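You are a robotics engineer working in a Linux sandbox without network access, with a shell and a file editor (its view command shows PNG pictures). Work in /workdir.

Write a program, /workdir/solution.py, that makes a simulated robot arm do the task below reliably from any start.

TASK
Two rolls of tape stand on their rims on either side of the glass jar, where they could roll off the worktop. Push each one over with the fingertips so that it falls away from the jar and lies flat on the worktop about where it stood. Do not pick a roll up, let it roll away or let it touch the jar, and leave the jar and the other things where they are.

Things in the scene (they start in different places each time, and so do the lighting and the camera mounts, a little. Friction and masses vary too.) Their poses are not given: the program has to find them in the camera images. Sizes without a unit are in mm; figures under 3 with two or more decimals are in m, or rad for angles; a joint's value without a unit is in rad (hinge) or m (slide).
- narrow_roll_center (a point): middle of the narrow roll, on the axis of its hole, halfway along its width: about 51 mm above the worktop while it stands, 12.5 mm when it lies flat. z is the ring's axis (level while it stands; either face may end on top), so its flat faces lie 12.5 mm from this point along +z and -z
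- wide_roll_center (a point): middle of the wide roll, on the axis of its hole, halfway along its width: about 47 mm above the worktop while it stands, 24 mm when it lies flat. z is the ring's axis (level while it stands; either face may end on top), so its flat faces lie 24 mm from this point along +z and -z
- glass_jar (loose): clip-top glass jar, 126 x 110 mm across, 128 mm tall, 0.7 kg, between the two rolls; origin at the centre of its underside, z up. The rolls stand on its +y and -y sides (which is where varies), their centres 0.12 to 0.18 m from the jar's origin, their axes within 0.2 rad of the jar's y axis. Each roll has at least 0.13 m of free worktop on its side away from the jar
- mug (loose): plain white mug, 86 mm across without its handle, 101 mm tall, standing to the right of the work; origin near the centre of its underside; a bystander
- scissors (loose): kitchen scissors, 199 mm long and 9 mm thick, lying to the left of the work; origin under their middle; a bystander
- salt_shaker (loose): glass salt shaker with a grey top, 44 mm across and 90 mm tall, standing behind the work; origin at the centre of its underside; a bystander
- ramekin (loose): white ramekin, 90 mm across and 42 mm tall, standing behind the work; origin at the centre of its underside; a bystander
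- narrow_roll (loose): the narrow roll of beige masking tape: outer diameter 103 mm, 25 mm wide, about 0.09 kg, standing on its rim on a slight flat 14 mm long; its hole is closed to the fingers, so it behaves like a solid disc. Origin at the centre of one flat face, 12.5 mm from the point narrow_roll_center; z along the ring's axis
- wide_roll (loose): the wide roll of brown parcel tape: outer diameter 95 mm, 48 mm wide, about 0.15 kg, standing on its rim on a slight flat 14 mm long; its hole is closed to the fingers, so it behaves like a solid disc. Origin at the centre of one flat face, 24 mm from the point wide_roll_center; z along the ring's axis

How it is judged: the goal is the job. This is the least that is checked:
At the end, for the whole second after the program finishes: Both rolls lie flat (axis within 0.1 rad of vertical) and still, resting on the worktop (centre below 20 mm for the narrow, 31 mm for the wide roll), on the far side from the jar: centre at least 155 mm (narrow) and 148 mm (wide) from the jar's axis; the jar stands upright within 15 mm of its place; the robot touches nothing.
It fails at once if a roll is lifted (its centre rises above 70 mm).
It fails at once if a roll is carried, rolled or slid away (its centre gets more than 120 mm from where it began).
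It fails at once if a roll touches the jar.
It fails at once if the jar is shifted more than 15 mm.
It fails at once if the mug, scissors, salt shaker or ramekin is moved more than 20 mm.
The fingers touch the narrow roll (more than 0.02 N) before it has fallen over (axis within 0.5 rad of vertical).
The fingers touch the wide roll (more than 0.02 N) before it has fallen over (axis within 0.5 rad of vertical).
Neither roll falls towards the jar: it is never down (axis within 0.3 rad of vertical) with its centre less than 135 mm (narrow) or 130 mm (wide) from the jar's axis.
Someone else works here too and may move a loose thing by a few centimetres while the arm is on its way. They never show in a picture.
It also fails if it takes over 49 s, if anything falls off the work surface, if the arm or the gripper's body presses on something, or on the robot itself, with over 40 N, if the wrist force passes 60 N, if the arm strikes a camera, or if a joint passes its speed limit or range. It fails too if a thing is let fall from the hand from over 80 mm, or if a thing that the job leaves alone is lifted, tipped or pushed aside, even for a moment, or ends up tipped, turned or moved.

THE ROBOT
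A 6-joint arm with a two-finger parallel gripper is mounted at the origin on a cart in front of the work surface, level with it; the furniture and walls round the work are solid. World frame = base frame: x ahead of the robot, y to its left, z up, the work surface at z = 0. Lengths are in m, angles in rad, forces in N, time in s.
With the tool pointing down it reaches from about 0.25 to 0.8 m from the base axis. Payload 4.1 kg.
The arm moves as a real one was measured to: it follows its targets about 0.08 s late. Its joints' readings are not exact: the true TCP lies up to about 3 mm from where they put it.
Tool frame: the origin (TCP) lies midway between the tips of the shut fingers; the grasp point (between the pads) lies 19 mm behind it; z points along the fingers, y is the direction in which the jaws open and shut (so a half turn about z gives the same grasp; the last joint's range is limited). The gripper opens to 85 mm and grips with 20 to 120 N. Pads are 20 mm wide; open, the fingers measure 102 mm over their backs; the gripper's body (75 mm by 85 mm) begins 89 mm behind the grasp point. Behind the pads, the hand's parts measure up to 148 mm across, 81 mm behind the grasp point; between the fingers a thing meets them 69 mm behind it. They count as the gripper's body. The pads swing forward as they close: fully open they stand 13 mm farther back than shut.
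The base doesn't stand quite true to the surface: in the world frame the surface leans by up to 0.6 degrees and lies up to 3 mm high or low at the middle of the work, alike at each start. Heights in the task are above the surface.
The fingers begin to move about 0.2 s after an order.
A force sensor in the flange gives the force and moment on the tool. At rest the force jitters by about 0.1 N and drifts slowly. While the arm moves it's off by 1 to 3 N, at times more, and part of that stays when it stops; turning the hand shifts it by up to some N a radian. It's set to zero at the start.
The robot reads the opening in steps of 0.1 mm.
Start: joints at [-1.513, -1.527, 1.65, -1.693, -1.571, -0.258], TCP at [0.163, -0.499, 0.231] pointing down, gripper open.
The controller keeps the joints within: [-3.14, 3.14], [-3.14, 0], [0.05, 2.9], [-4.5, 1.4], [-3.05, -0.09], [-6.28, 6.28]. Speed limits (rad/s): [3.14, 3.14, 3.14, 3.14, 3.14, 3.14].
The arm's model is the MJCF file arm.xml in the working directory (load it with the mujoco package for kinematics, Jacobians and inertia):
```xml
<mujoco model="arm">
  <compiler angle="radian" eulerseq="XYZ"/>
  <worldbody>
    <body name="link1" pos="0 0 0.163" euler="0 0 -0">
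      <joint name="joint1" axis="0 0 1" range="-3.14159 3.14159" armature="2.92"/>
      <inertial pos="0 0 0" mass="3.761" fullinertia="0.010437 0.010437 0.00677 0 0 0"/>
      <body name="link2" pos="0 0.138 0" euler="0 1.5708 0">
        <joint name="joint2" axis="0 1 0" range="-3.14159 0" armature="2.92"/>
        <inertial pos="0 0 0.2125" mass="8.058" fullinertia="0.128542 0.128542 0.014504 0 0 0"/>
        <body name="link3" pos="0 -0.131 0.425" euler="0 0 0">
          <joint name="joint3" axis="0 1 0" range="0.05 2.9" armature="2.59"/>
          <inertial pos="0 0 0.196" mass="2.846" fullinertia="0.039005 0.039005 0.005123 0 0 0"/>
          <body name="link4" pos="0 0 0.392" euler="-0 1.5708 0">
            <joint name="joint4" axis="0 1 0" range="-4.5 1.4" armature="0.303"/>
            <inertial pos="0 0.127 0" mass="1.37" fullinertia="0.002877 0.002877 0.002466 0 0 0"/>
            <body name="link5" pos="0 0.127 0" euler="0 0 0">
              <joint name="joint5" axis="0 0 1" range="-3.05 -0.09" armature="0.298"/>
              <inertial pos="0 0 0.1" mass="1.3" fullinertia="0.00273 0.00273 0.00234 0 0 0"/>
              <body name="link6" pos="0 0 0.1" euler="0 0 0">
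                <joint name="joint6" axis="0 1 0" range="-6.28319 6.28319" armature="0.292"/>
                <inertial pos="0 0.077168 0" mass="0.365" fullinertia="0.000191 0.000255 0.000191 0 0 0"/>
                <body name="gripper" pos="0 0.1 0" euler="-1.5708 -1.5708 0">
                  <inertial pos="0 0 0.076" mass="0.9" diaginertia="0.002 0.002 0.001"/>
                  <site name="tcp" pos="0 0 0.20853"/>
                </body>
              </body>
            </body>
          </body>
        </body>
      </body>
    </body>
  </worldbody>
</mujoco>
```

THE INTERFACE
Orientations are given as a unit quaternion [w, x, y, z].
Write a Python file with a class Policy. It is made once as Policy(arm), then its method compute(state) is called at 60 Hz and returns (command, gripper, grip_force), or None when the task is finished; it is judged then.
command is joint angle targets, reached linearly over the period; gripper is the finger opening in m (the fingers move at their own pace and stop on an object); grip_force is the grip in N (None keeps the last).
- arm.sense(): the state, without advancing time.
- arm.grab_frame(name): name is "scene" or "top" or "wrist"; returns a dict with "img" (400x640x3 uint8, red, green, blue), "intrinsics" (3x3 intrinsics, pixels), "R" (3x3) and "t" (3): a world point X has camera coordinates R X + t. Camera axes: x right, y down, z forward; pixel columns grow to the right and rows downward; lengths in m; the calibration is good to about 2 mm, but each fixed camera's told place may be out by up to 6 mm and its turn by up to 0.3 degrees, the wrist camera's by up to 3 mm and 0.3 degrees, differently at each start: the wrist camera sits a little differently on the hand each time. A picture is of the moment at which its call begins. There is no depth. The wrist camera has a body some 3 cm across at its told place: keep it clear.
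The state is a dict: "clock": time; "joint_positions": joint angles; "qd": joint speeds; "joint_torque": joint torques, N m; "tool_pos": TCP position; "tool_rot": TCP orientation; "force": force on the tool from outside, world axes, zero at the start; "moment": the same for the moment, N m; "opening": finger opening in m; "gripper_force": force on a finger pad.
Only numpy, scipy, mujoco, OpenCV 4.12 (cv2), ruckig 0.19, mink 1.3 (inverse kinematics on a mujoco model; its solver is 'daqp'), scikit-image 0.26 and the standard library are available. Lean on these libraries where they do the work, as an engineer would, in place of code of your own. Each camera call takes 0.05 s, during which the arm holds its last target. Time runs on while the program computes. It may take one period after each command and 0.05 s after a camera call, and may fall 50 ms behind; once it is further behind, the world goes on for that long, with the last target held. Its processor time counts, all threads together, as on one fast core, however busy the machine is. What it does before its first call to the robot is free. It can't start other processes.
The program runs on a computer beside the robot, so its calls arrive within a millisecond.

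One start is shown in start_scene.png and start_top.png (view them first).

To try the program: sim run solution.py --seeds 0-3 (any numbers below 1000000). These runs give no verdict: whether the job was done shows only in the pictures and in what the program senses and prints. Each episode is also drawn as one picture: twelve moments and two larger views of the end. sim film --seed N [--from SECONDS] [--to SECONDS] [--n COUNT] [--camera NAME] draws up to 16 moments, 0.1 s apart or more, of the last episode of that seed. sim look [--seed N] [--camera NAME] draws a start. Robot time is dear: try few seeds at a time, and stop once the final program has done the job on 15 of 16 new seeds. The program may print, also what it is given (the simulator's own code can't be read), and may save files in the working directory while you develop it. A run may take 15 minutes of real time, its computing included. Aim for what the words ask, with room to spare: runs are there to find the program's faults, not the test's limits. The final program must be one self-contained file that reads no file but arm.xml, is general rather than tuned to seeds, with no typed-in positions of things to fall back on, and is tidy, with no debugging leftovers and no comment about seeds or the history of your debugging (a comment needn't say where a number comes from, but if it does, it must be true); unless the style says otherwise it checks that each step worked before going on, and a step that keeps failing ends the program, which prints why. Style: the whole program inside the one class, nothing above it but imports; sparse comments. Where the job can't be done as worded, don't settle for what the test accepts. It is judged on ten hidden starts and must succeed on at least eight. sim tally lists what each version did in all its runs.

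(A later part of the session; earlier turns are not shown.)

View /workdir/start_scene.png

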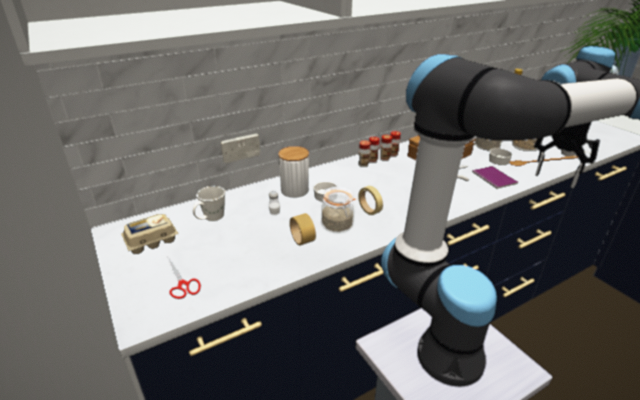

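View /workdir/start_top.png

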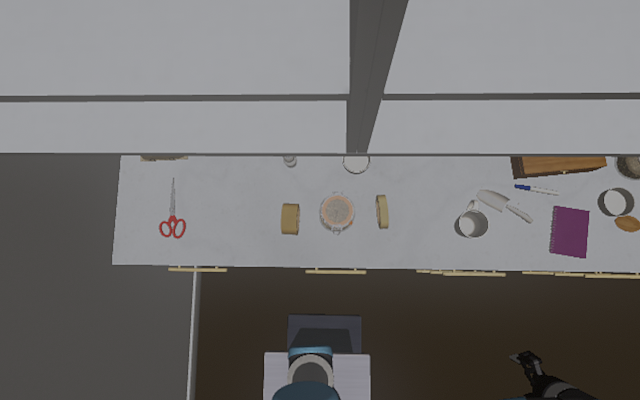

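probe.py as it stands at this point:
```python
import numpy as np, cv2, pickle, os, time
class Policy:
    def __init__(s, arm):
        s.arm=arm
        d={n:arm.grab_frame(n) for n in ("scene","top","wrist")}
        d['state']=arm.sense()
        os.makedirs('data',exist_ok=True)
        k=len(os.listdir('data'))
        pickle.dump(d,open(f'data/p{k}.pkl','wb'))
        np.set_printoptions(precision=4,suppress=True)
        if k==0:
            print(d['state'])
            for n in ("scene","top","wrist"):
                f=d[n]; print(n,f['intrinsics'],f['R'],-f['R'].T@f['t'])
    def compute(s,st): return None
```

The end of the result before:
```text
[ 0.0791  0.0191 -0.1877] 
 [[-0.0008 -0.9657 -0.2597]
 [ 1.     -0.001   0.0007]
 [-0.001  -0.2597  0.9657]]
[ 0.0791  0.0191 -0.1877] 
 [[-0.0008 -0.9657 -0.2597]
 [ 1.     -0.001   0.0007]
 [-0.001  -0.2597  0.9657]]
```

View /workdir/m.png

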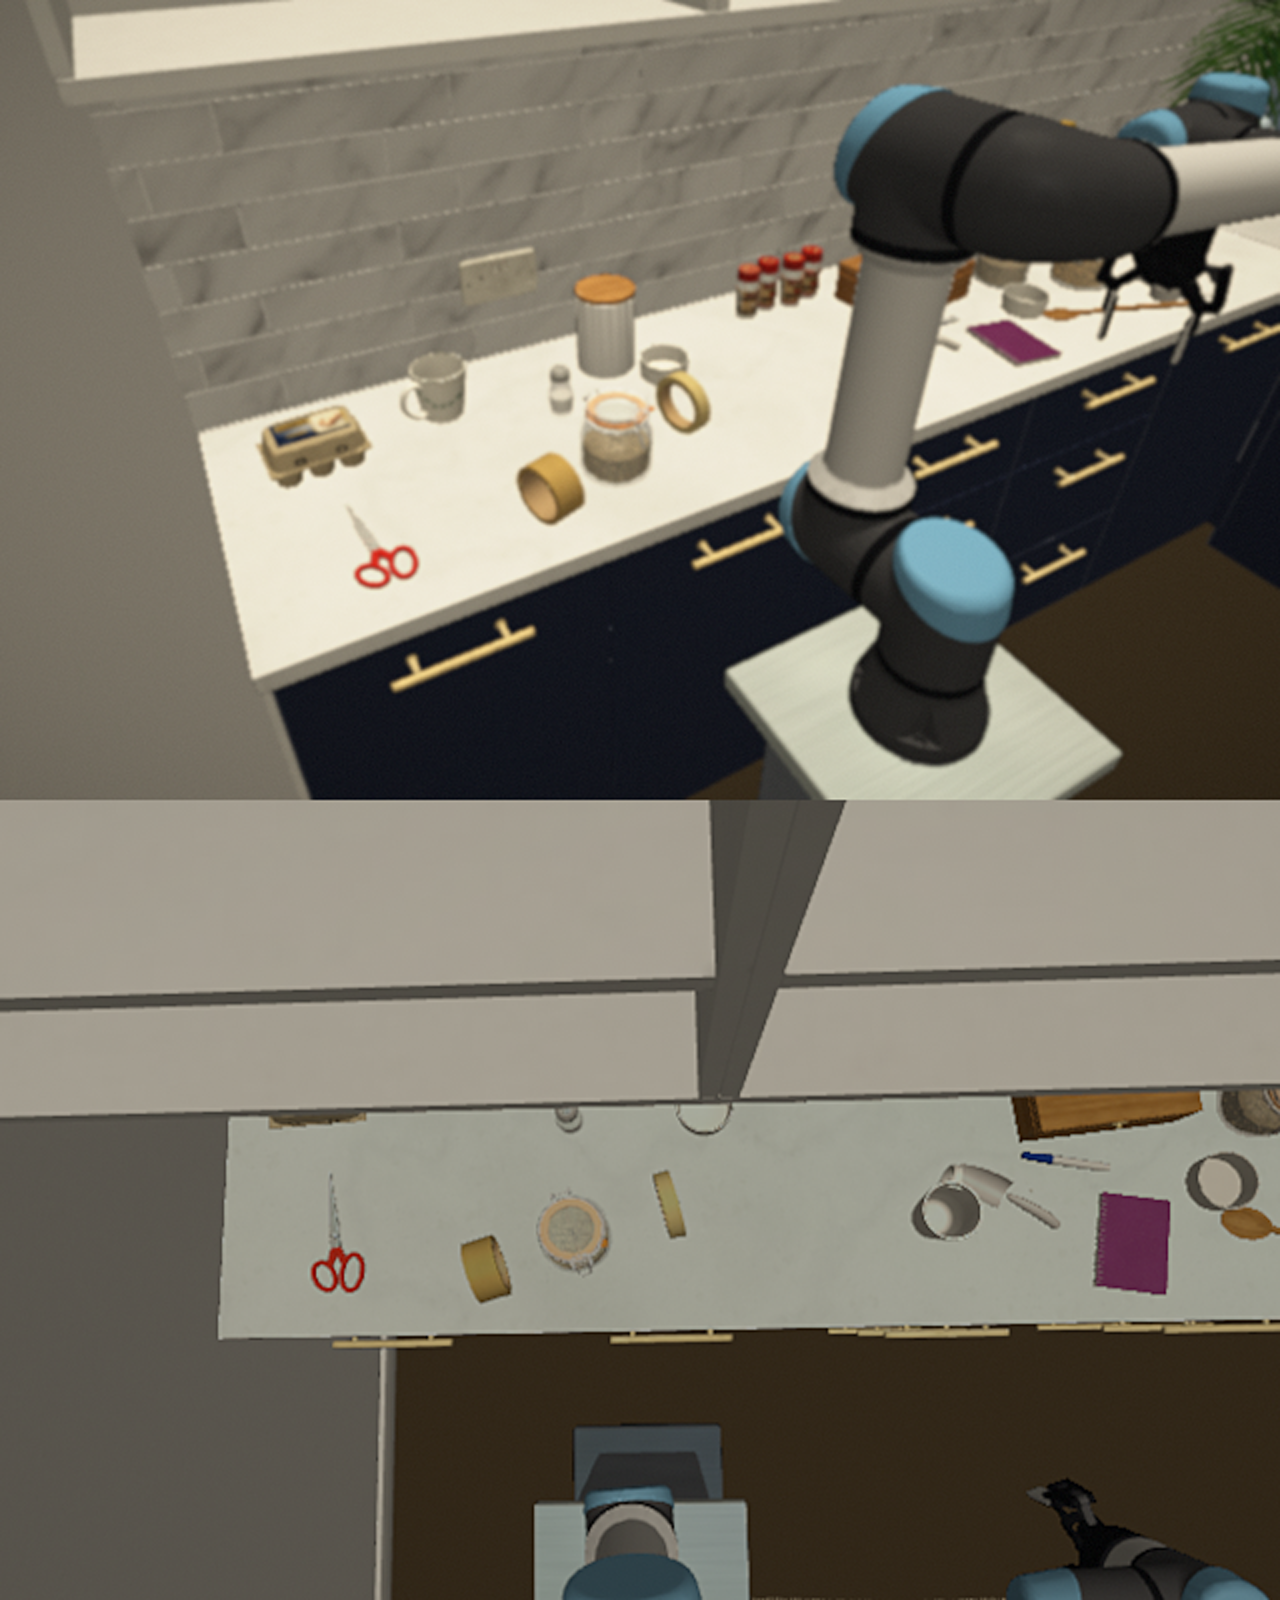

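```bash
cd /workdir; cat > geo2.py <<'E'
import pickle,numpy as np
np.set_printoptions(precision=4,suppress=True)
d=pickle.load(open('data/p0.pkl','rb'))
def ray(n,u,v):
    f=d[n];return -f['R'].T@f['t'], f['R'].T@np.linalg.solve(f['intrinsics'],[u/2,v/2,1])
def plane(n,a,b):
    o,r=ray(n,*a);_,s=ray(n,*b);N=np.cross(r,s);N/=np.linalg.norm(N);return N,N@o
A=plane('scene',(65,105),(700,32));B=plane('top',(0,318),(1280,290))
for y in (-.3,0,.3,.6):
    print(np.linalg.solve([A[0],B[0],[0,1,0]],[A[1],B[1],y]))
for nm,u,v,z in [('wide',486,469,.047),('narrow',669,404,.05),('jar',572,430,.12),('edge',600,533,0),('salt',567,318,.09),('mug',950,412,.1),('sc',338,470,0),('spoon',1245,423,0)]:
    o,r=ray('top',u,v);print(nm,o+r*(z-o[2])/r[2])
E
python geo2.py
```

```text
[ 0.5989 -0.3     0.6116]
[0.6005 0.     0.6129]
[0.6021 0.3    0.6142]
[0.6037 0.6    0.6155]
wide [0.4982 0.2306 0.047 ]
narrow [ 0.5905 -0.0489  0.05  ]
jar [0.5464 0.0918 0.12  ]
edge [0.399  0.0622 0.    ]
salt [0.7188 0.101  0.09  ]
mug [ 0.562  -0.4518  0.1   ]
sc [0.505  0.4757 0.    ]
spoon [ 0.5468 -0.9294  0.    ]
```

```bash
cd /workdir; cat > probe.py <<'E'
import numpy as np, cv2, pickle, os, mujoco, mink, ruckig
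class Policy:
    def __init__(s, arm):
        s.arm=arm
        s.m=mujoco.MjModel.from_xml_path('arm.xml'); s.c=mink.Configuration(s.m)
        s.t=mink.FrameTask('tcp','site',1.,1.)
        st=arm.sense(); s.c.update(np.array(st['joint_positions']))
        T=s.c.get_transform_frame_to_world('tcp','site');R=T.rotation().as_matrix()
        s.p=np.r_[T.translation(),np.arctan2(R[1,0],R[0,0])]; s.o=.085
        s.g=s.run(); s.log=[]
    def compute(s,st):
        s.st=st
        return next(s.g,None)
    def go(s,p):
        otg=ruckig.Ruckig(4);i=ruckig.InputParameter(4);tr=ruckig.Trajectory(4)
        i.current_position=list(s.p);i.target_position=list(p);i.max_velocity=[.35]*3+[1.5];i.max_acceleration=[.8]*3+[3];i.max_jerk=[5]*3+[20];i.synchronization=ruckig.Synchronization.Phase
        otg.calculate(i,tr)
        for t in np.arange(0,tr.duration+.4,1/60):
            s.p=np.array(tr.at_time(min(t,tr.duration))[0]);c,n=np.cos(s.p[3]),np.sin(s.p[3])
            s.t.set_target(mink.SE3.from_rotation_and_translation(mink.SO3.from_matrix(np.array([[c,n,0],[n,-c,0],[0,0,-1.]])),s.p[:3]))
            for _ in range(2): s.c.integrate_inplace(mink.solve_ik(s.c,[s.t],1.,'daqp',1e-6,limits=[]),1.)
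            yield s.c.q.copy(),s.o,None
    def snap(s):
        s.log.append({n:s.arm.grab_frame(n) for n in ('wrist','top','scene')}); print(s.st['clock'],s.st['tool_pos']-s.p[:3],s.st['force'],s.st['opening'])
    def run(s):
        s.snap(); s.o=.02
        yield from s.go([.5,.09,.18,0]); s.snap()
        yield from s.go([.58,-.02,.17,-1.27]); s.snap()
        yield from s.go([.5,.09,.18,0]); s.snap()
        yield from s.go([.51,.19,.17,1.87]); s.snap()
        pickle.dump(s.log,open('data/h.pkl','wb'))
E
sim run probe.py --seeds 1; python -c "
import pickle,cv2,numpy as np
L=pickle.load(open('data/h.pkl','rb'))
cv2.imwrite('m.png',np.vstack([np.hstack([l[n]['img'] for n in l]) for l in L[1:]])[...,::-1])"
```

View /workdir/m.png

```text
seed 1: ran (10.83 s)
  peaks (forces smoothed over 0.04 s; joint_speed as a share of its limit): {'wrist_N': 1.19, 'joint_speed': 0.43}
  printed:
    0.0 [ 7.79049770e-07 -6.44064928e-07  6.23172062e-06] [0. 0. 0.] 0.08542799999999999
    2.8333 [ 2.04864255e-06 -1.35728305e-07  5.33921260e-06] [ 0.72220737  4.63586822 -0.64825992] 0.020000999999999998
    4.8833 [ 1.81088039e-06 -1.17370357e-06  7.42643984e-06] [-0.06200182  0.46083859 -0.43535319] 0.020000999999999998
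    6.9333 [-2.49795221e-06  3.98614911e-06 -4.11238309e-07] [ 2.30546256  4.73004378 -0.10781736] 0.020000999999999998
    9.3833 [ 4.10467550e-06 -3.00840329e-06  8.41951720e-06] [-3.84237895  5.44933526 -0.29855837] 0.020000999999999998
seed 1 drawn, picture: /workdir/pics/film_3_1.png
1 run
```

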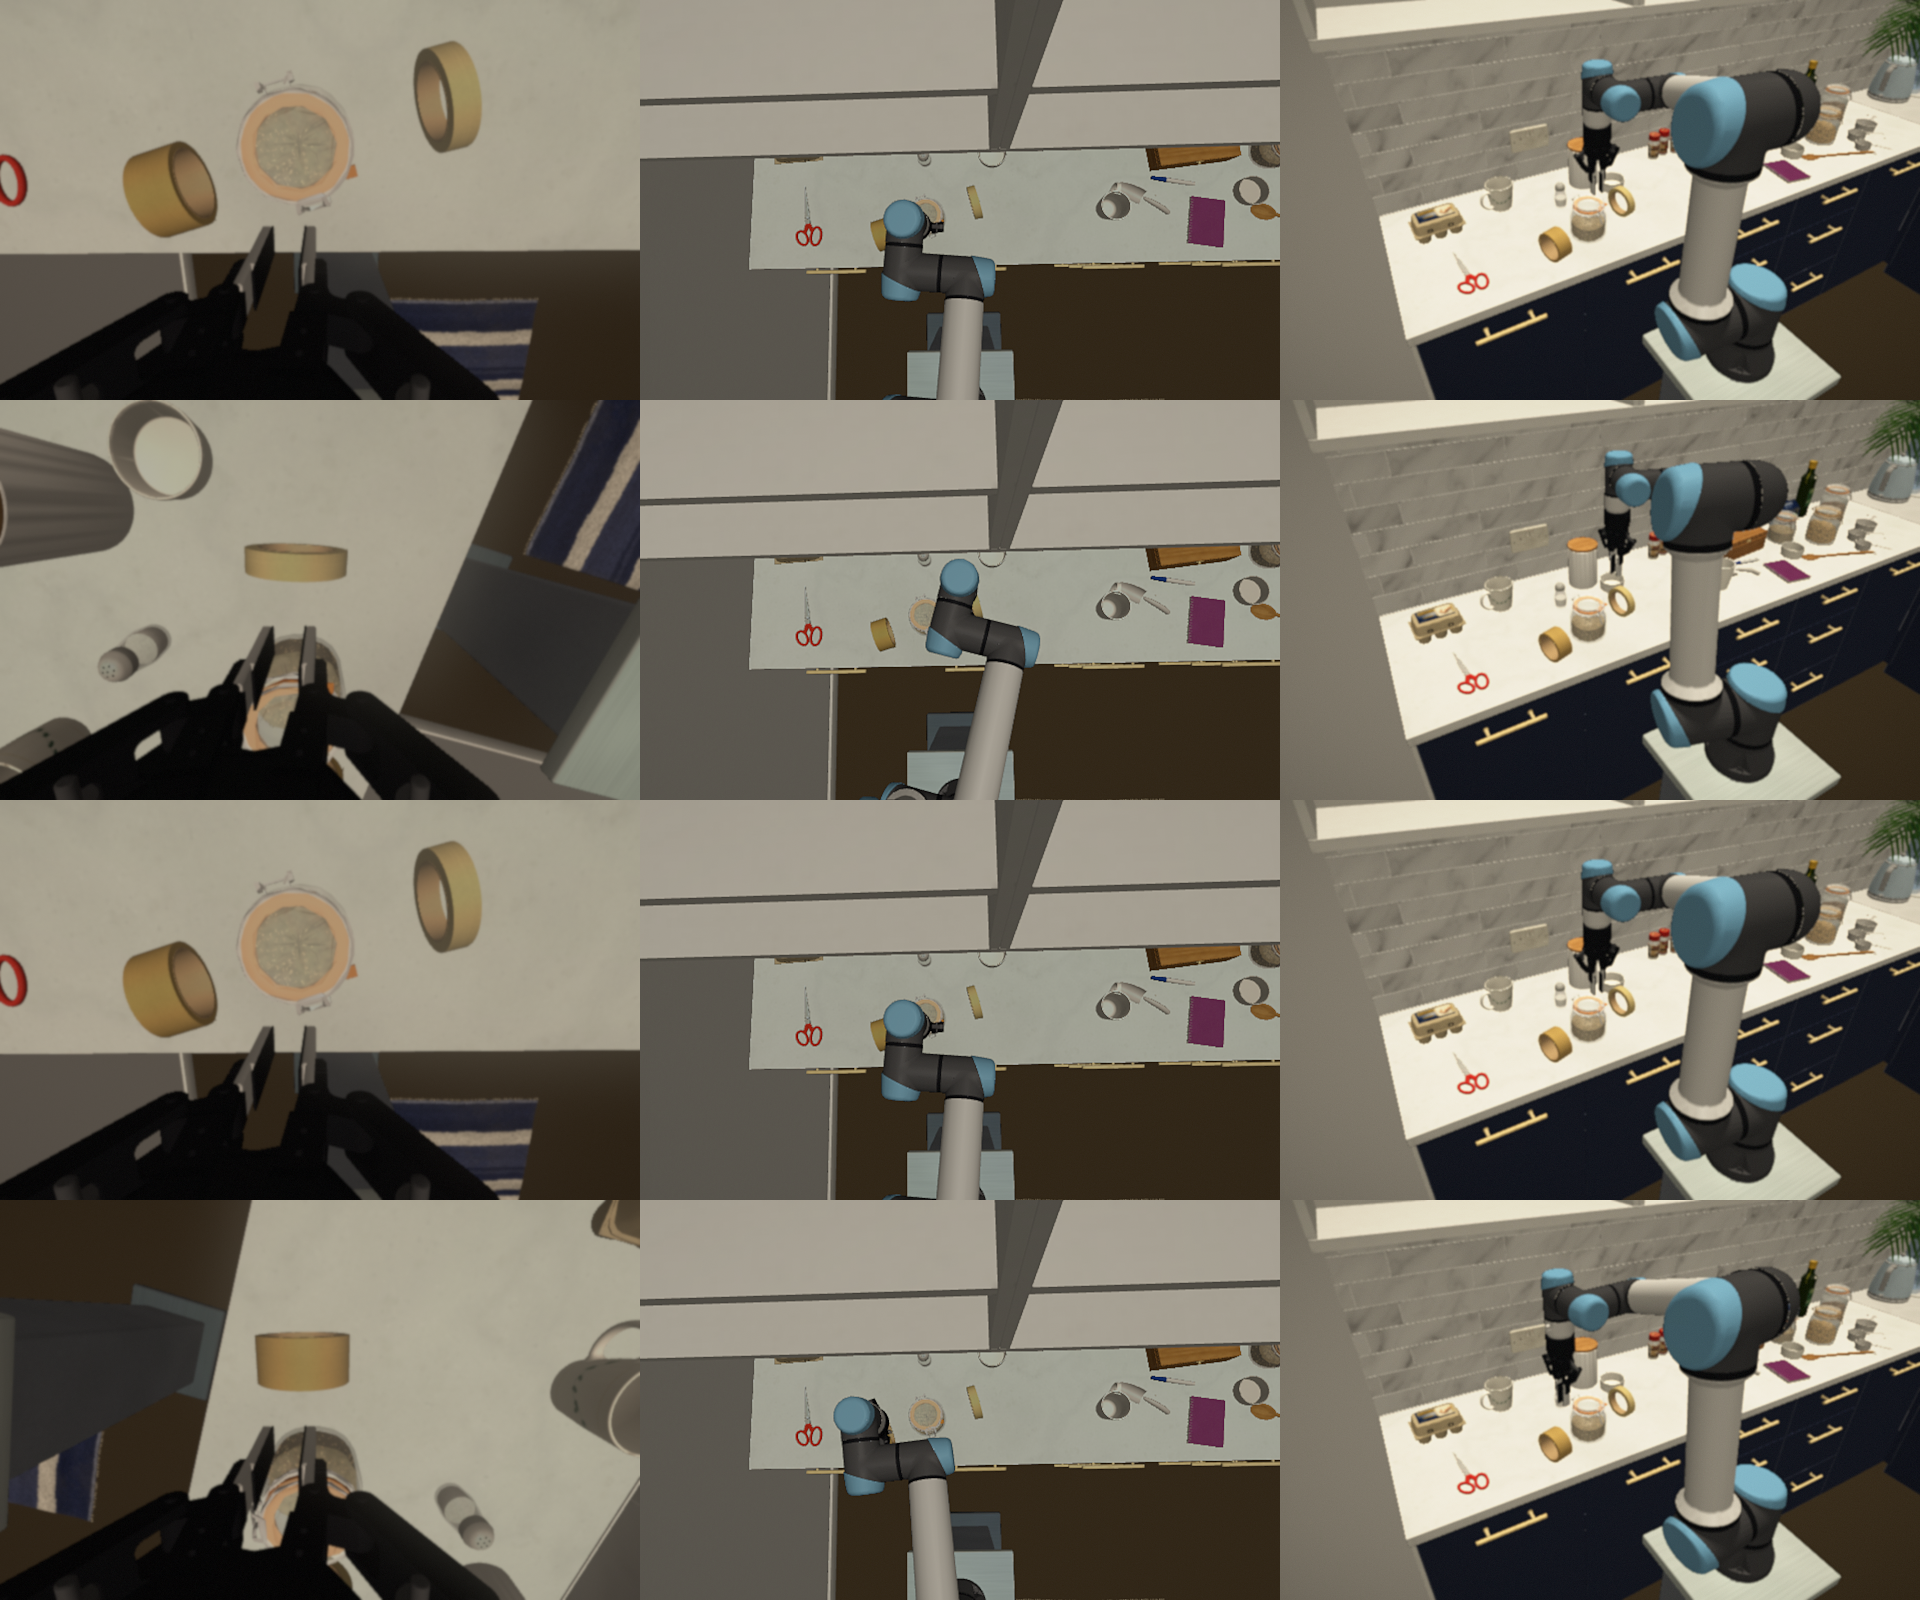

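```bash
cd /workdir; cat > seg.py <<'E'
import pickle,cv2,numpy as np
L=pickle.load(open('data/h.pkl','rb'))
ims=[L[1]['wrist']['img'],L[2]['wrist']['img'],L[0]['top']['img'],cv2.imread('pics/look_4.png')[...,::-1]]
out=[]
for i,im in enumerate(ims):
    f=im.astype(np.float32);g=f.sum(2);w=np.median(f[g>=np.percentile(g,70)],0);f/=w
    hsv=cv2.cvtColor(f,cv2.COLOR_RGB2HSV)
    y=np.clip((f[...,0]-f[...,2]),0,1)
    row=[im[...,::-1],cv2.applyColorMap((hsv[...,1]*400).clip(0,255).astype('u1'),cv2.COLORMAP_JET),cv2.applyColorMap((hsv[...,0]*4*(hsv[...,1]>.15)).clip(0,255).astype('u1'),cv2.COLORMAP_JET)]
    if i>1: row=[cv2.resize(r[150:275,220:420],(640,400),interpolation=cv2.INTER_NEAREST) for r in row]
    out.append(np.hstack(row))
    if i==0:
        for n,(u,v) in dict(wide=(150,195),wface=(175,180),win=(192,180),nar=(465,95),nface=(447,90),nin=(428,95),ring=(250,145),fill=(295,145),floor=(500,280),bg=(380,100)).items(): print(n,hsv[v,u])
cv2.imwrite('m.png',np.vstack(out))
E
python seg.py
```

View /workdir/m.png

```text
wide [43.036762   0.4715881  0.8352941]
wface [33.51511     0.40251985  0.6117647 ]
win [34.59478    0.3384236  0.8235294]
nar [48.585682   0.2980452  0.9235294]
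nface [37.954082    0.23793095  0.47058824]
nin [32.310577    0.30940002  0.85882354]
ring [29.380959    0.29262185  1.0529412 ]
fill [42.834484    0.12268353  0.86470586]
floor [31.946096    0.23260182  0.32352942]
bg [1.1117685e+02 6.8965545e-03 1.0000000e+00]
```

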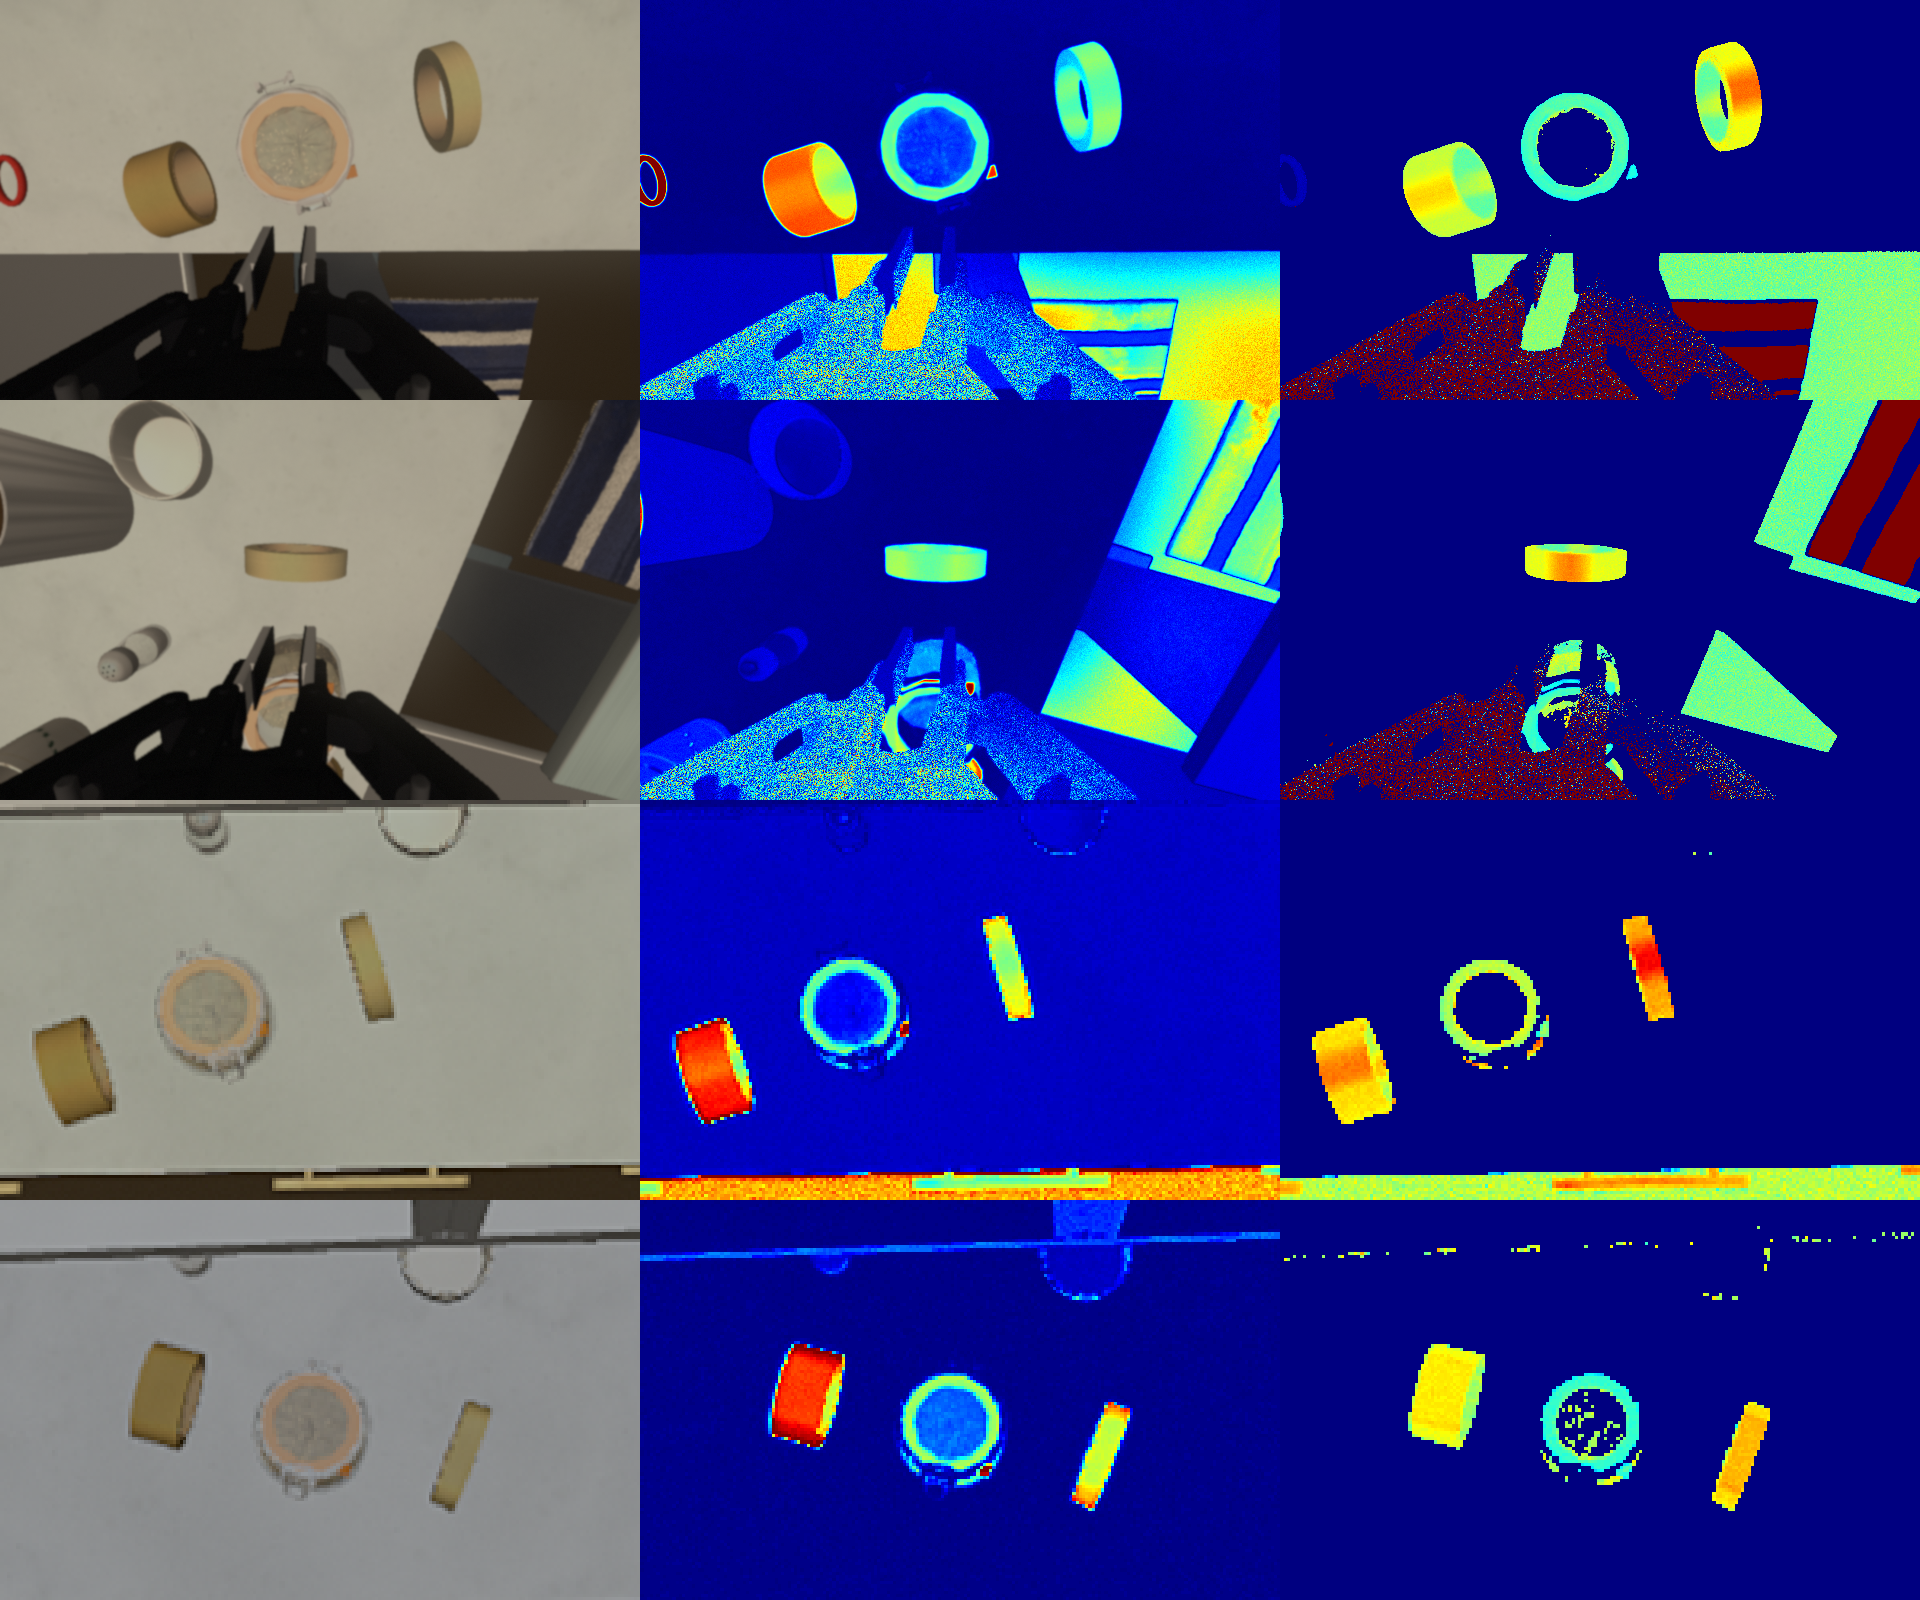

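```bash
cd /workdir; cat > solution.py <<'E'
import itertools

import cv2
import mink
import mujoco
import numpy as np
import ruckig
from scipy.optimize import least_squares


class Policy:
    """Tips each tape roll away from the jar with two fingertips, checking by camera.

    A hand pose is (x, y, z, yaw) with the fingers pointing down; yaw is the heading of the
    tool's x axis, the side that carries the camera. A thing's pose is (x, y, heading of axis).
    """

    DT = 1 / 60
    ATTEMPTS = 3
    LAST_START = 38.0       # no push is begun later than this

    ROLLS = {"narrow": (0.0515, 0.025), "wide": (0.0475, 0.048)}    # radius, width
    SEAL_RADIUS, SEAL_HEIGHT = 0.043, 0.116                         # the jar's orange ring
    JAR_RADIUS, JAR_HEIGHT = 0.055, 0.128

    OPENING = 0.020         # two spaced contacts keep a roll from swivelling
    PAD_HALF_WIDTH = 0.010
    TRAVEL_Z = 0.175        # fingers above the jar, wrist below the wall cabinet
    PUSH_BELOW_TOP = 0.017
    STANDOFF = 0.012
    MIN_CLEARANCE = 0.006
    PAST_BALANCE = 0.25
    TRAVEL_SPEED, NEAR_SPEED, TIP_RATE = 0.30, 0.05, 0.6
    FORCE_LIMIT = 8.0
    MAX_MISFIT = 2.5        # pixels

    class StepFailed(Exception):
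        pass

    def __init__(self, arm):
        self.arm = arm
        self.config = mink.Configuration(mujoco.MjModel.from_xml_path("arm.xml"))
        self.task = mink.FrameTask("tcp", "site", position_cost=1.0, orientation_cost=1.0)
        self.state = arm.sense()
        self.config.update(np.array(self.state["joint_positions"]))
        tcp = self.config.get_transform_frame_to_world("tcp", "site").as_matrix()
        self.hand = np.r_[tcp[:3, 3], np.arctan2(tcp[1, 0], tcp[0, 0])]
        self.jar = None
        self.jar_view = None
        self.rolls = {}
        self.script = self.run()

    def compute(self, state):
        self.state = state
        return next(self.script, None)

    # The job

    def run(self):
        try:
            yield from self.retry("finding the jar and rolls", self.find_layout)
            for name in sorted(self.rolls, key=lambda n: self.rolls[n][1]):
                yield from self.retry(f"laying down the {name} roll", self.lay_down, name)
            yield from self.retry("the last check", self.check_result)
        except self.StepFailed as why:
            print(f"Giving up: {why}")

    def retry(self, what, step, *args):
        for _ in range(self.ATTEMPTS):
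            try:
                return (yield from step(*args))
            except self.StepFailed as why:
                print(f"{self.state['clock']:.1f} s, {what}: {why}")
            yield from self.rise()
            if self.state["clock"] > self.LAST_START:
                raise self.StepFailed(f"no time left for {what}")
        raise self.StepFailed(f"{what} failed {self.ATTEMPTS} times")

    def find_layout(self):
        yield from self.hold(0.1)
        frame = self.arm.grab_frame("top")
        outlines = self.outlines(frame)
        jars = self.matches(frame, self.outlines(frame, seal=True), self.seal_shape())
        narrow, wide = (self.matches(frame, outlines, self.roll_shape(n)) for n in self.ROLLS)
        layouts = []
        for trio in itertools.product(jars, narrow, wide):
            misfits, (jar, *rolls) = zip(*trio)
            a, b = (roll[:2] - jar[:2] for roll in rolls)
            if a @ b < 0 and all(0.08 < np.linalg.norm(v) < 0.23 for v in (a, b)):
                layouts.append((sum(misfits), jar, rolls))
        if not layouts:
            raise self.StepFailed("no jar with a standing roll on each side is in view")
        _, self.jar, rolls = min(layouts, key=lambda layout: layout[0])
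        self.rolls = dict(zip(self.ROLLS, rolls))

    def lay_down(self, name):
        radius, width = self.ROLLS[name]
        yield from self.look_at_jar()
        yield from self.move(self.behind_roll(name, self.TRAVEL_Z))
        if self.look_at_roll(name):
            return
        for z in (self.JAR_HEIGHT + 0.015, 2 * radius + 0.012, self.tip_pose(name, 0.0)[2]):
            yield from self.line_up(name)
            yield from self.move(self.behind_roll(name, z), careful=True)
        yield from self.line_up(name)
        yield from self.push(name)
        yield from self.rise()
        if not self.look_at_roll(name):
            raise self.StepFailed("it is still standing")

    def line_up(self, name):
        """Look again, since someone may have moved things, and correct the hand to suit."""
        for _ in range(self.ATTEMPTS):
            if self.jar_has_moved():
                raise self.StepFailed("the jar is not where it was")
            if self.look_at_roll(name):
                raise self.StepFailed("it went down before the push")
            goal = self.behind_roll(name, self.hand[2])
            offset = np.linalg.norm(goal[:2] - self.hand[:2])
            if offset < 0.003 and abs(goal[3] - self.hand[3]) < 0.05:
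                return
            low = self.hand[2] < self.JAR_HEIGHT
            if low and offset > 0.008:
                raise self.StepFailed("it has been moved")
            yield from self.move(goal, careful=low)
        raise self.StepFailed("the hand will not line up with it")

    def push(self, name):
        radius, width = self.ROLLS[name]
        end = np.arctan2(width / 2, radius) + self.PAST_BALANCE
        start = -0.06
        yield from self.move(self.tip_pose(name, start), careful=True, settle=0.0)
        tilts = self.profile([start], [end], [self.TIP_RATE], [3.0])
        yield from self.follow((self.tip_pose(name, t) for t, in tilts), careful=True)
        yield from self.hold(0.5)

    def check_result(self):
        before = self.jar
        yield from self.look_at_jar()
        for name in self.ROLLS:
            if not self.look_at_roll(name):
                raise self.StepFailed(f"the {name} roll is standing")
            distance = np.linalg.norm(self.rolls[name][:2] - self.jar[:2])
            print(f"The {name} roll lies flat, {1000 * distance:.0f} mm from the jar's axis.")
        shift = np.linalg.norm(self.jar[:2] - before[:2])
        print(f"The jar is {1000 * shift:.0f} mm from where it was last seen.")

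    # Where the hand goes

    def outward(self, name):
        """The roll's axis pointing away from the jar: its heading and unit vector."""
        pose = self.rolls[name]
        axis = np.array([np.cos(pose[2]), np.sin(pose[2])])
        axis *= np.sign(axis @ (pose[:2] - self.jar[:2]))
        return np.arctan2(axis[1], axis[0]), axis

    def tip_pose(self, name, tilt):
        """Fingertips on the roll's inner face as it tilts about its outer bottom edge."""
        radius, width = self.ROLLS[name]
        yaw, axis = self.outward(name)
        height = 2 * radius - self.PUSH_BELOW_TOP
        along = width / 2 - width * np.cos(tilt) + height * np.sin(tilt) - self.PAD_HALF_WIDTH
        z = width * np.sin(tilt) + height * np.cos(tilt)
        return np.r_[self.rolls[name][:2] + along * axis, z, yaw]

    def behind_roll(self, name, z):
        """In the gap between jar and roll, the camera looking down on the roll."""
        yaw, axis = self.outward(name)
        touch = self.tip_pose(name, 0.0)[:2]
        slack = np.linalg.norm(touch - self.jar[:2]) - self.JAR_RADIUS - self.PAD_HALF_WIDTH
        if slack < 2 * self.MIN_CLEARANCE:
            raise self.StepFailed("there is no room for the fingers between it and the jar")
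        return np.r_[touch - min(self.STANDOFF, slack / 2) * axis, z, yaw]

    # Motion

    def move(self, goal, careful=False, settle=0.25):
        speed = self.NEAR_SPEED if careful else self.TRAVEL_SPEED
        path = self.profile(self.hand, goal, [speed] * 3 + [1.5], [0.8] * 3 + [3.0])
        yield from self.follow(path, careful)
        yield from self.hold(settle)
        if settle and np.linalg.norm(self.state["tool_pos"] - self.hand[:3]) > 0.004:
            raise self.StepFailed("the hand did not reach its goal")

    def rise(self):
        goal = np.r_[self.hand[:2], max(self.hand[2], self.TRAVEL_Z), self.hand[3]]
        yield from self.move(goal)

    def hold(self, seconds):
        for _ in range(round(seconds / self.DT)):
            yield self.config.q, self.OPENING, None

    def profile(self, start, goal, speeds, accelerations):
        """Samples of a straight, jerk-limited move from rest to rest."""
        dofs = len(start)
        request, trajectory = ruckig.InputParameter(dofs), ruckig.Trajectory(dofs)
        request.current_position, request.target_position = list(start), list(goal)
        request.max_velocity, request.max_acceleration = speeds, accelerations
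        request.max_jerk = [8 * a for a in accelerations]
        request.synchronization = ruckig.Synchronization.Phase
        ruckig.Ruckig(dofs).calculate(request, trajectory)
        for t in np.arange(self.DT, trajectory.duration + self.DT, self.DT):
            yield np.array(trajectory.at_time(min(t, trajectory.duration))[0])

    def follow(self, path, careful):
        resting_force = np.array(self.state["force"])
        for pose in path:
            if careful and np.linalg.norm(self.state["force"] - resting_force) > self.FORCE_LIMIT:
                self.aim(np.r_[self.state["tool_pos"], self.hand[3]])
                raise self.StepFailed("the fingers met something firm")
            self.aim(pose)
            yield self.config.q, self.OPENING, None

    def aim(self, pose):
        self.hand = pose
        down = mink.SO3.from_z_radians(pose[3]) @ mink.SO3.from_x_radians(np.pi)
        self.task.set_target(mink.SE3.from_rotation_and_translation(down, pose[:3]))
        for _ in range(2):
            step = mink.solve_ik(self.config, [self.task], 1.0, "daqp", damping=1e-6)
            self.config.integrate_inplace(step, 1.0)

    # Vision

    def look_at_jar(self):
        yield from self.move(np.r_[self.jar[0] - 0.06, self.jar[1], self.TRAVEL_Z, 0.0])
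        self.jar_view = self.arm.grab_frame("scene")
        frame = self.arm.grab_frame("wrist")
        found = self.matches(frame, self.outlines(frame, seal=True), self.seal_shape(), self.jar)
        if not found:
            raise self.StepFailed("the jar is not in view")
        self.jar = found[0][1]

    def jar_has_moved(self):
        """The hand hides the jar from the wrist camera, so compare pictures of the scene."""
        frame = self.arm.grab_frame("scene")
        u, v = self.project(frame, np.r_[self.jar[:2], 0.04]).round().astype(int)
        half, search = 14, 16
        patch = self.jar_view["img"][v - half:v + half + 1, u - half:u + half + 1]
        reach = half + search
        window = frame["img"][v - reach:v + reach + 1, u - reach:u + reach + 1]
        _, score, _, spot = cv2.minMaxLoc(cv2.matchTemplate(window, patch, cv2.TM_CCOEFF_NORMED))
        return score > 0.8 and np.hypot(spot[0] - search, spot[1] - search) > 1.5

    def look_at_roll(self, name):
        """Update the roll's pose from the wrist camera and tell whether it lies flat."""
        frame = self.arm.grab_frame("wrist")
        outlines = self.outlines(frame)
        found = [(misfit, flat, pose) for flat in (False, True) for misfit, pose in
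                 self.matches(frame, outlines, self.roll_shape(name, flat), self.rolls[name])]
        if not found:
            raise self.StepFailed(f"the {name} roll is not in view")
        _, flat, self.rolls[name] = min(found, key=lambda match: match[0])
        return flat

    def roll_shape(self, name, flat=False):
        """Points on the two rims; a standing roll's axis is along x."""
        radius, width = self.ROLLS[name]
        rims = np.vstack([self.circle(radius, z) for z in (-width / 2, width / 2)])
        return rims + [0, 0, width / 2] if flat else rims[:, ::-1] + [0, 0, radius]

    def seal_shape(self):
        return self.circle(self.SEAL_RADIUS, self.SEAL_HEIGHT)

    @staticmethod
    def circle(radius, z):
        angles = np.linspace(0, 2 * np.pi, 48, endpoint=False)
        return np.c_[radius * np.cos(angles), radius * np.sin(angles), np.full(48, z)]

    @staticmethod
    def project(frame, points):
        image = (points @ frame["R"].T + frame["t"]) @ frame["intrinsics"].T
        return image[..., :2] / image[..., 2:]

    @staticmethod
    def outlines(frame, seal=False):
        """Outlines of the yellow-to-orange patches, after balancing colour on the worktop."""
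        image = frame["img"].astype(np.float32)
        sample = image[::4, ::4].reshape(-1, 3)
        brightness = sample.sum(axis=1)
        white = np.median(sample[brightness >= np.percentile(brightness, 70)], axis=0)
        hsv = cv2.cvtColor(image / white, cv2.COLOR_RGB2HSV)
        mask = cv2.inRange(hsv, (15, 0.17, 0.8 if seal else 0.36), (70, 1, 10))
        contours, _ = cv2.findContours(mask, cv2.RETR_EXTERNAL, cv2.CHAIN_APPROX_SIMPLE)
        hulls = (cv2.convexHull(contour) for contour in contours)
        return [hull[:, 0].astype(float) for hull in hulls if cv2.contourArea(hull) > 100]

    def matches(self, frame, outlines, shape, near=None):
        """(misfit, pose) for each outline that fits the shape's silhouette, best first."""
        eye = -frame["R"].T @ frame["t"]
        directions = self.circle(1.0, 0.0)[:, :2].T

        def extents(pose):
            c, s = np.cos(pose[2]), np.sin(pose[2])
            points = shape @ [[c, s, 0], [-s, c, 0], [0, 0, 1]] + [pose[0], pose[1], 0]
            return (self.project(frame, points) @ directions).max(axis=0)

        found = []
        for outline in outlines:
            middle = (outline.min(axis=0) + outline.max(axis=0)) / 2
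            ray = frame["R"].T @ np.linalg.solve(frame["intrinsics"], np.r_[middle, 1])
            guess = (eye + ray * (shape[:, 2].mean() - eye[2]) / ray[2])[:2]
            if near is not None and np.linalg.norm(guess - near[:2]) > 0.12:
                continue
            seen = (outline @ directions).max(axis=0)
            start = min((np.r_[guess, heading] for heading in np.arange(0, np.pi, 0.2)),
                        key=lambda pose: np.abs(extents(pose) - seen).mean())
            if np.abs(extents(start) - seen).mean() > 5 * self.MAX_MISFIT:
                continue
            fit = least_squares(lambda pose: extents(pose) - seen, start, loss="soft_l1",
                                x_scale=[0.001, 0.001, 0.02], max_nfev=20)
            misfit = np.abs(fit.fun).mean()
            if misfit < self.MAX_MISFIT:
                found.append((misfit, fit.x))
        return sorted(found, key=lambda match: match[0])
E
cat > off.py <<'E'
import pickle,numpy as np,time
from solution import Policy
np.set_printoptions(precision=4,suppress=True)
P=Policy.__new__(Policy)
L=pickle.load(open('data/h.pkl','rb'))
fr=[('top',L[0]['top']),('top0',pickle.load(open('data/p1.pkl','rb'))['top'])]+[(f'w{i}',L[i]['wrist']) for i in (1,2,4)]
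for n,f in fr:
    t=time.time();o=P.outlines(f);print(n,len(o))
    print(' jar',P.matches(f,P.outlines(f,True),P.seal_shape()))
    for r in P.ROLLS:
        for fl in (0,1): print(' ',r,fl,P.matches(f,o,P.roll_shape(r,fl)))
    print(time.time()-t)
for n,f in fr[:3]:
  for r in (.041,.042,.043,.044,.045):
    print(n,r,[np.round(P.matches(f,P.outlines(f,True),P.circle(r,z))[0][0],2) if P.matches(f,P.outlines(f,True),P.circle(r,z)) else None for z in (.105,.11,.115,.12)])
E
python off.py
```

```text
top 11
 jar [(np.float64(0.19894937608204874), array([0.5497, 0.0955, 3.5251]))]
  narrow 0 [(np.float64(0.9845193148974216), array([ 0.5904, -0.0486,  1.8122])), (np.float64(1.4963296826656096), array([0.4996, 0.231 , 1.811 ]))]
  narrow 1 [(np.float64(1.8493727944361666), array([0.5613, 0.106 , 2.7976])), (np.float64(2.4759686177166818), array([0.5023, 0.2385, 2.8117]))]
  wide 0 [(np.float64(0.8863198201023743), array([0.4999, 0.2312, 1.8762])), (np.float64(1.9670596013327761), array([0.5568, 0.1025, 0.3872]))]
  wide 1 [(np.float64(1.085907749600972), array([0.5593, 0.1042, 2.7975])), (np.float64(1.9914944427857086), array([ 0.5012,  0.2355, -0.3264]))]
0.21024584770202637
top0 11
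 jar [(np.float64(0.28522637542154716), array([ 0.5624, -0.0491, -0.659 ]))]
  narrow 0 [(np.float64(1.0067252540065386), array([ 0.5212, -0.1763,  1.3465])), (np.float64(1.4034255622774943), array([0.6136, 0.0961, 1.0389]))]
  narrow 1 [(np.float64(1.6568003818071977), array([ 0.5749, -0.0509,  0.194 ])), (np.float64(2.472175344235003), array([0.6195, 0.0996, 0.2015]))]
  wide 0 [(np.float64(0.9316090964771724), array([0.6145, 0.0968, 1.0527])), (np.float64(2.0555108689682684), array([ 0.5704, -0.0502,  3.0103]))]
  wide 1 [(np.float64(0.8217640767034086), array([ 0.5726, -0.0507,  0.1941])), (np.float64(1.9783080452270836), array([0.617, 0.098, 0.203]))]
0.2191929817199707
w1 5
 jar [(np.float64(1.0645798911881788), array([0.5528, 0.0918, 1.5578]))]
  narrow 0 [(np.float64(2.488943190991263), array([ 0.5929, -0.0501,  1.8657]))]
  narrow 1 [(np.float64(2.441271973017377), array([0.4926, 0.2482, 3.3833]))]
  wide 0 [(np.float64(1.6987931882407368), array([0.5015, 0.2264, 1.8369]))]
  wide 1 []
0.08849740028381348
w2 9
 jar []
  narrow 0 [(np.float64(2.33397901722786), array([ 0.5951, -0.0526,  1.8416]))]
  narrow 1 []
  wide 0 []
  wide 1 []
0.07239317893981934
w4 10
 jar []
  narrow 0 []
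  narrow 1 []
  wide 0 [(np.float64(2.139874064658629), array([0.5007, 0.2255, 1.8902]))]
  wide 1 []
0.053421735763549805
top 0.041 [np.float64(0.9), np.float64(0.85), np.float64(0.79), np.float64(0.74)]
top 0.042 [np.float64(0.58), np.float64(0.53), np.float64(0.47), np.float64(0.42)]
top 0.043 [np.float64(0.29), np.float64(0.25), np.float64(0.21), np.float64(0.17)]
top 0.044 [np.float64(0.17), np.float64(0.2), np.float64(0.24), np.float64(0.29)]
top 0.045 [np.float64(0.44), np.float64(0.5), np.float64(0.56), np.float64(0.63)]
top0 0.041 [np.float64(1.03), np.float64(0.98), np.float64(0.92), np.float64(0.86)]
top0 0.042 [np.float64(0.69), np.float64(0.64), np.float64(0.58), np.float64(0.53)]
top0 0.043 [np.float64(0.39), np.float64(0.35), np.float64(0.3), np.float64(0.25)]
top0 0.044 [np.float64(0.16), np.float64(0.15), np.float64(0.16), np.float64(0.19)]
top0 0.045 [np.float64(0.32), np.float64(0.37), np.float64(0.44), np.float64(0.5)]
w1 0.041 [None, None, None, None]
w1 0.042 [None, None, np.float64(2.41), np.float64(1.42)]
w1 0.043 [None, np.float64(2.22), np.float64(1.25), np.float64(0.41)]
w1 0.044 [np.float64(2.03), np.float64(1.09), np.float64(0.36), np.float64(0.99)]
w1 0.045 [np.float64(0.95), np.float64(0.34), np.float64(1.12), np.float64(2.17)]
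```

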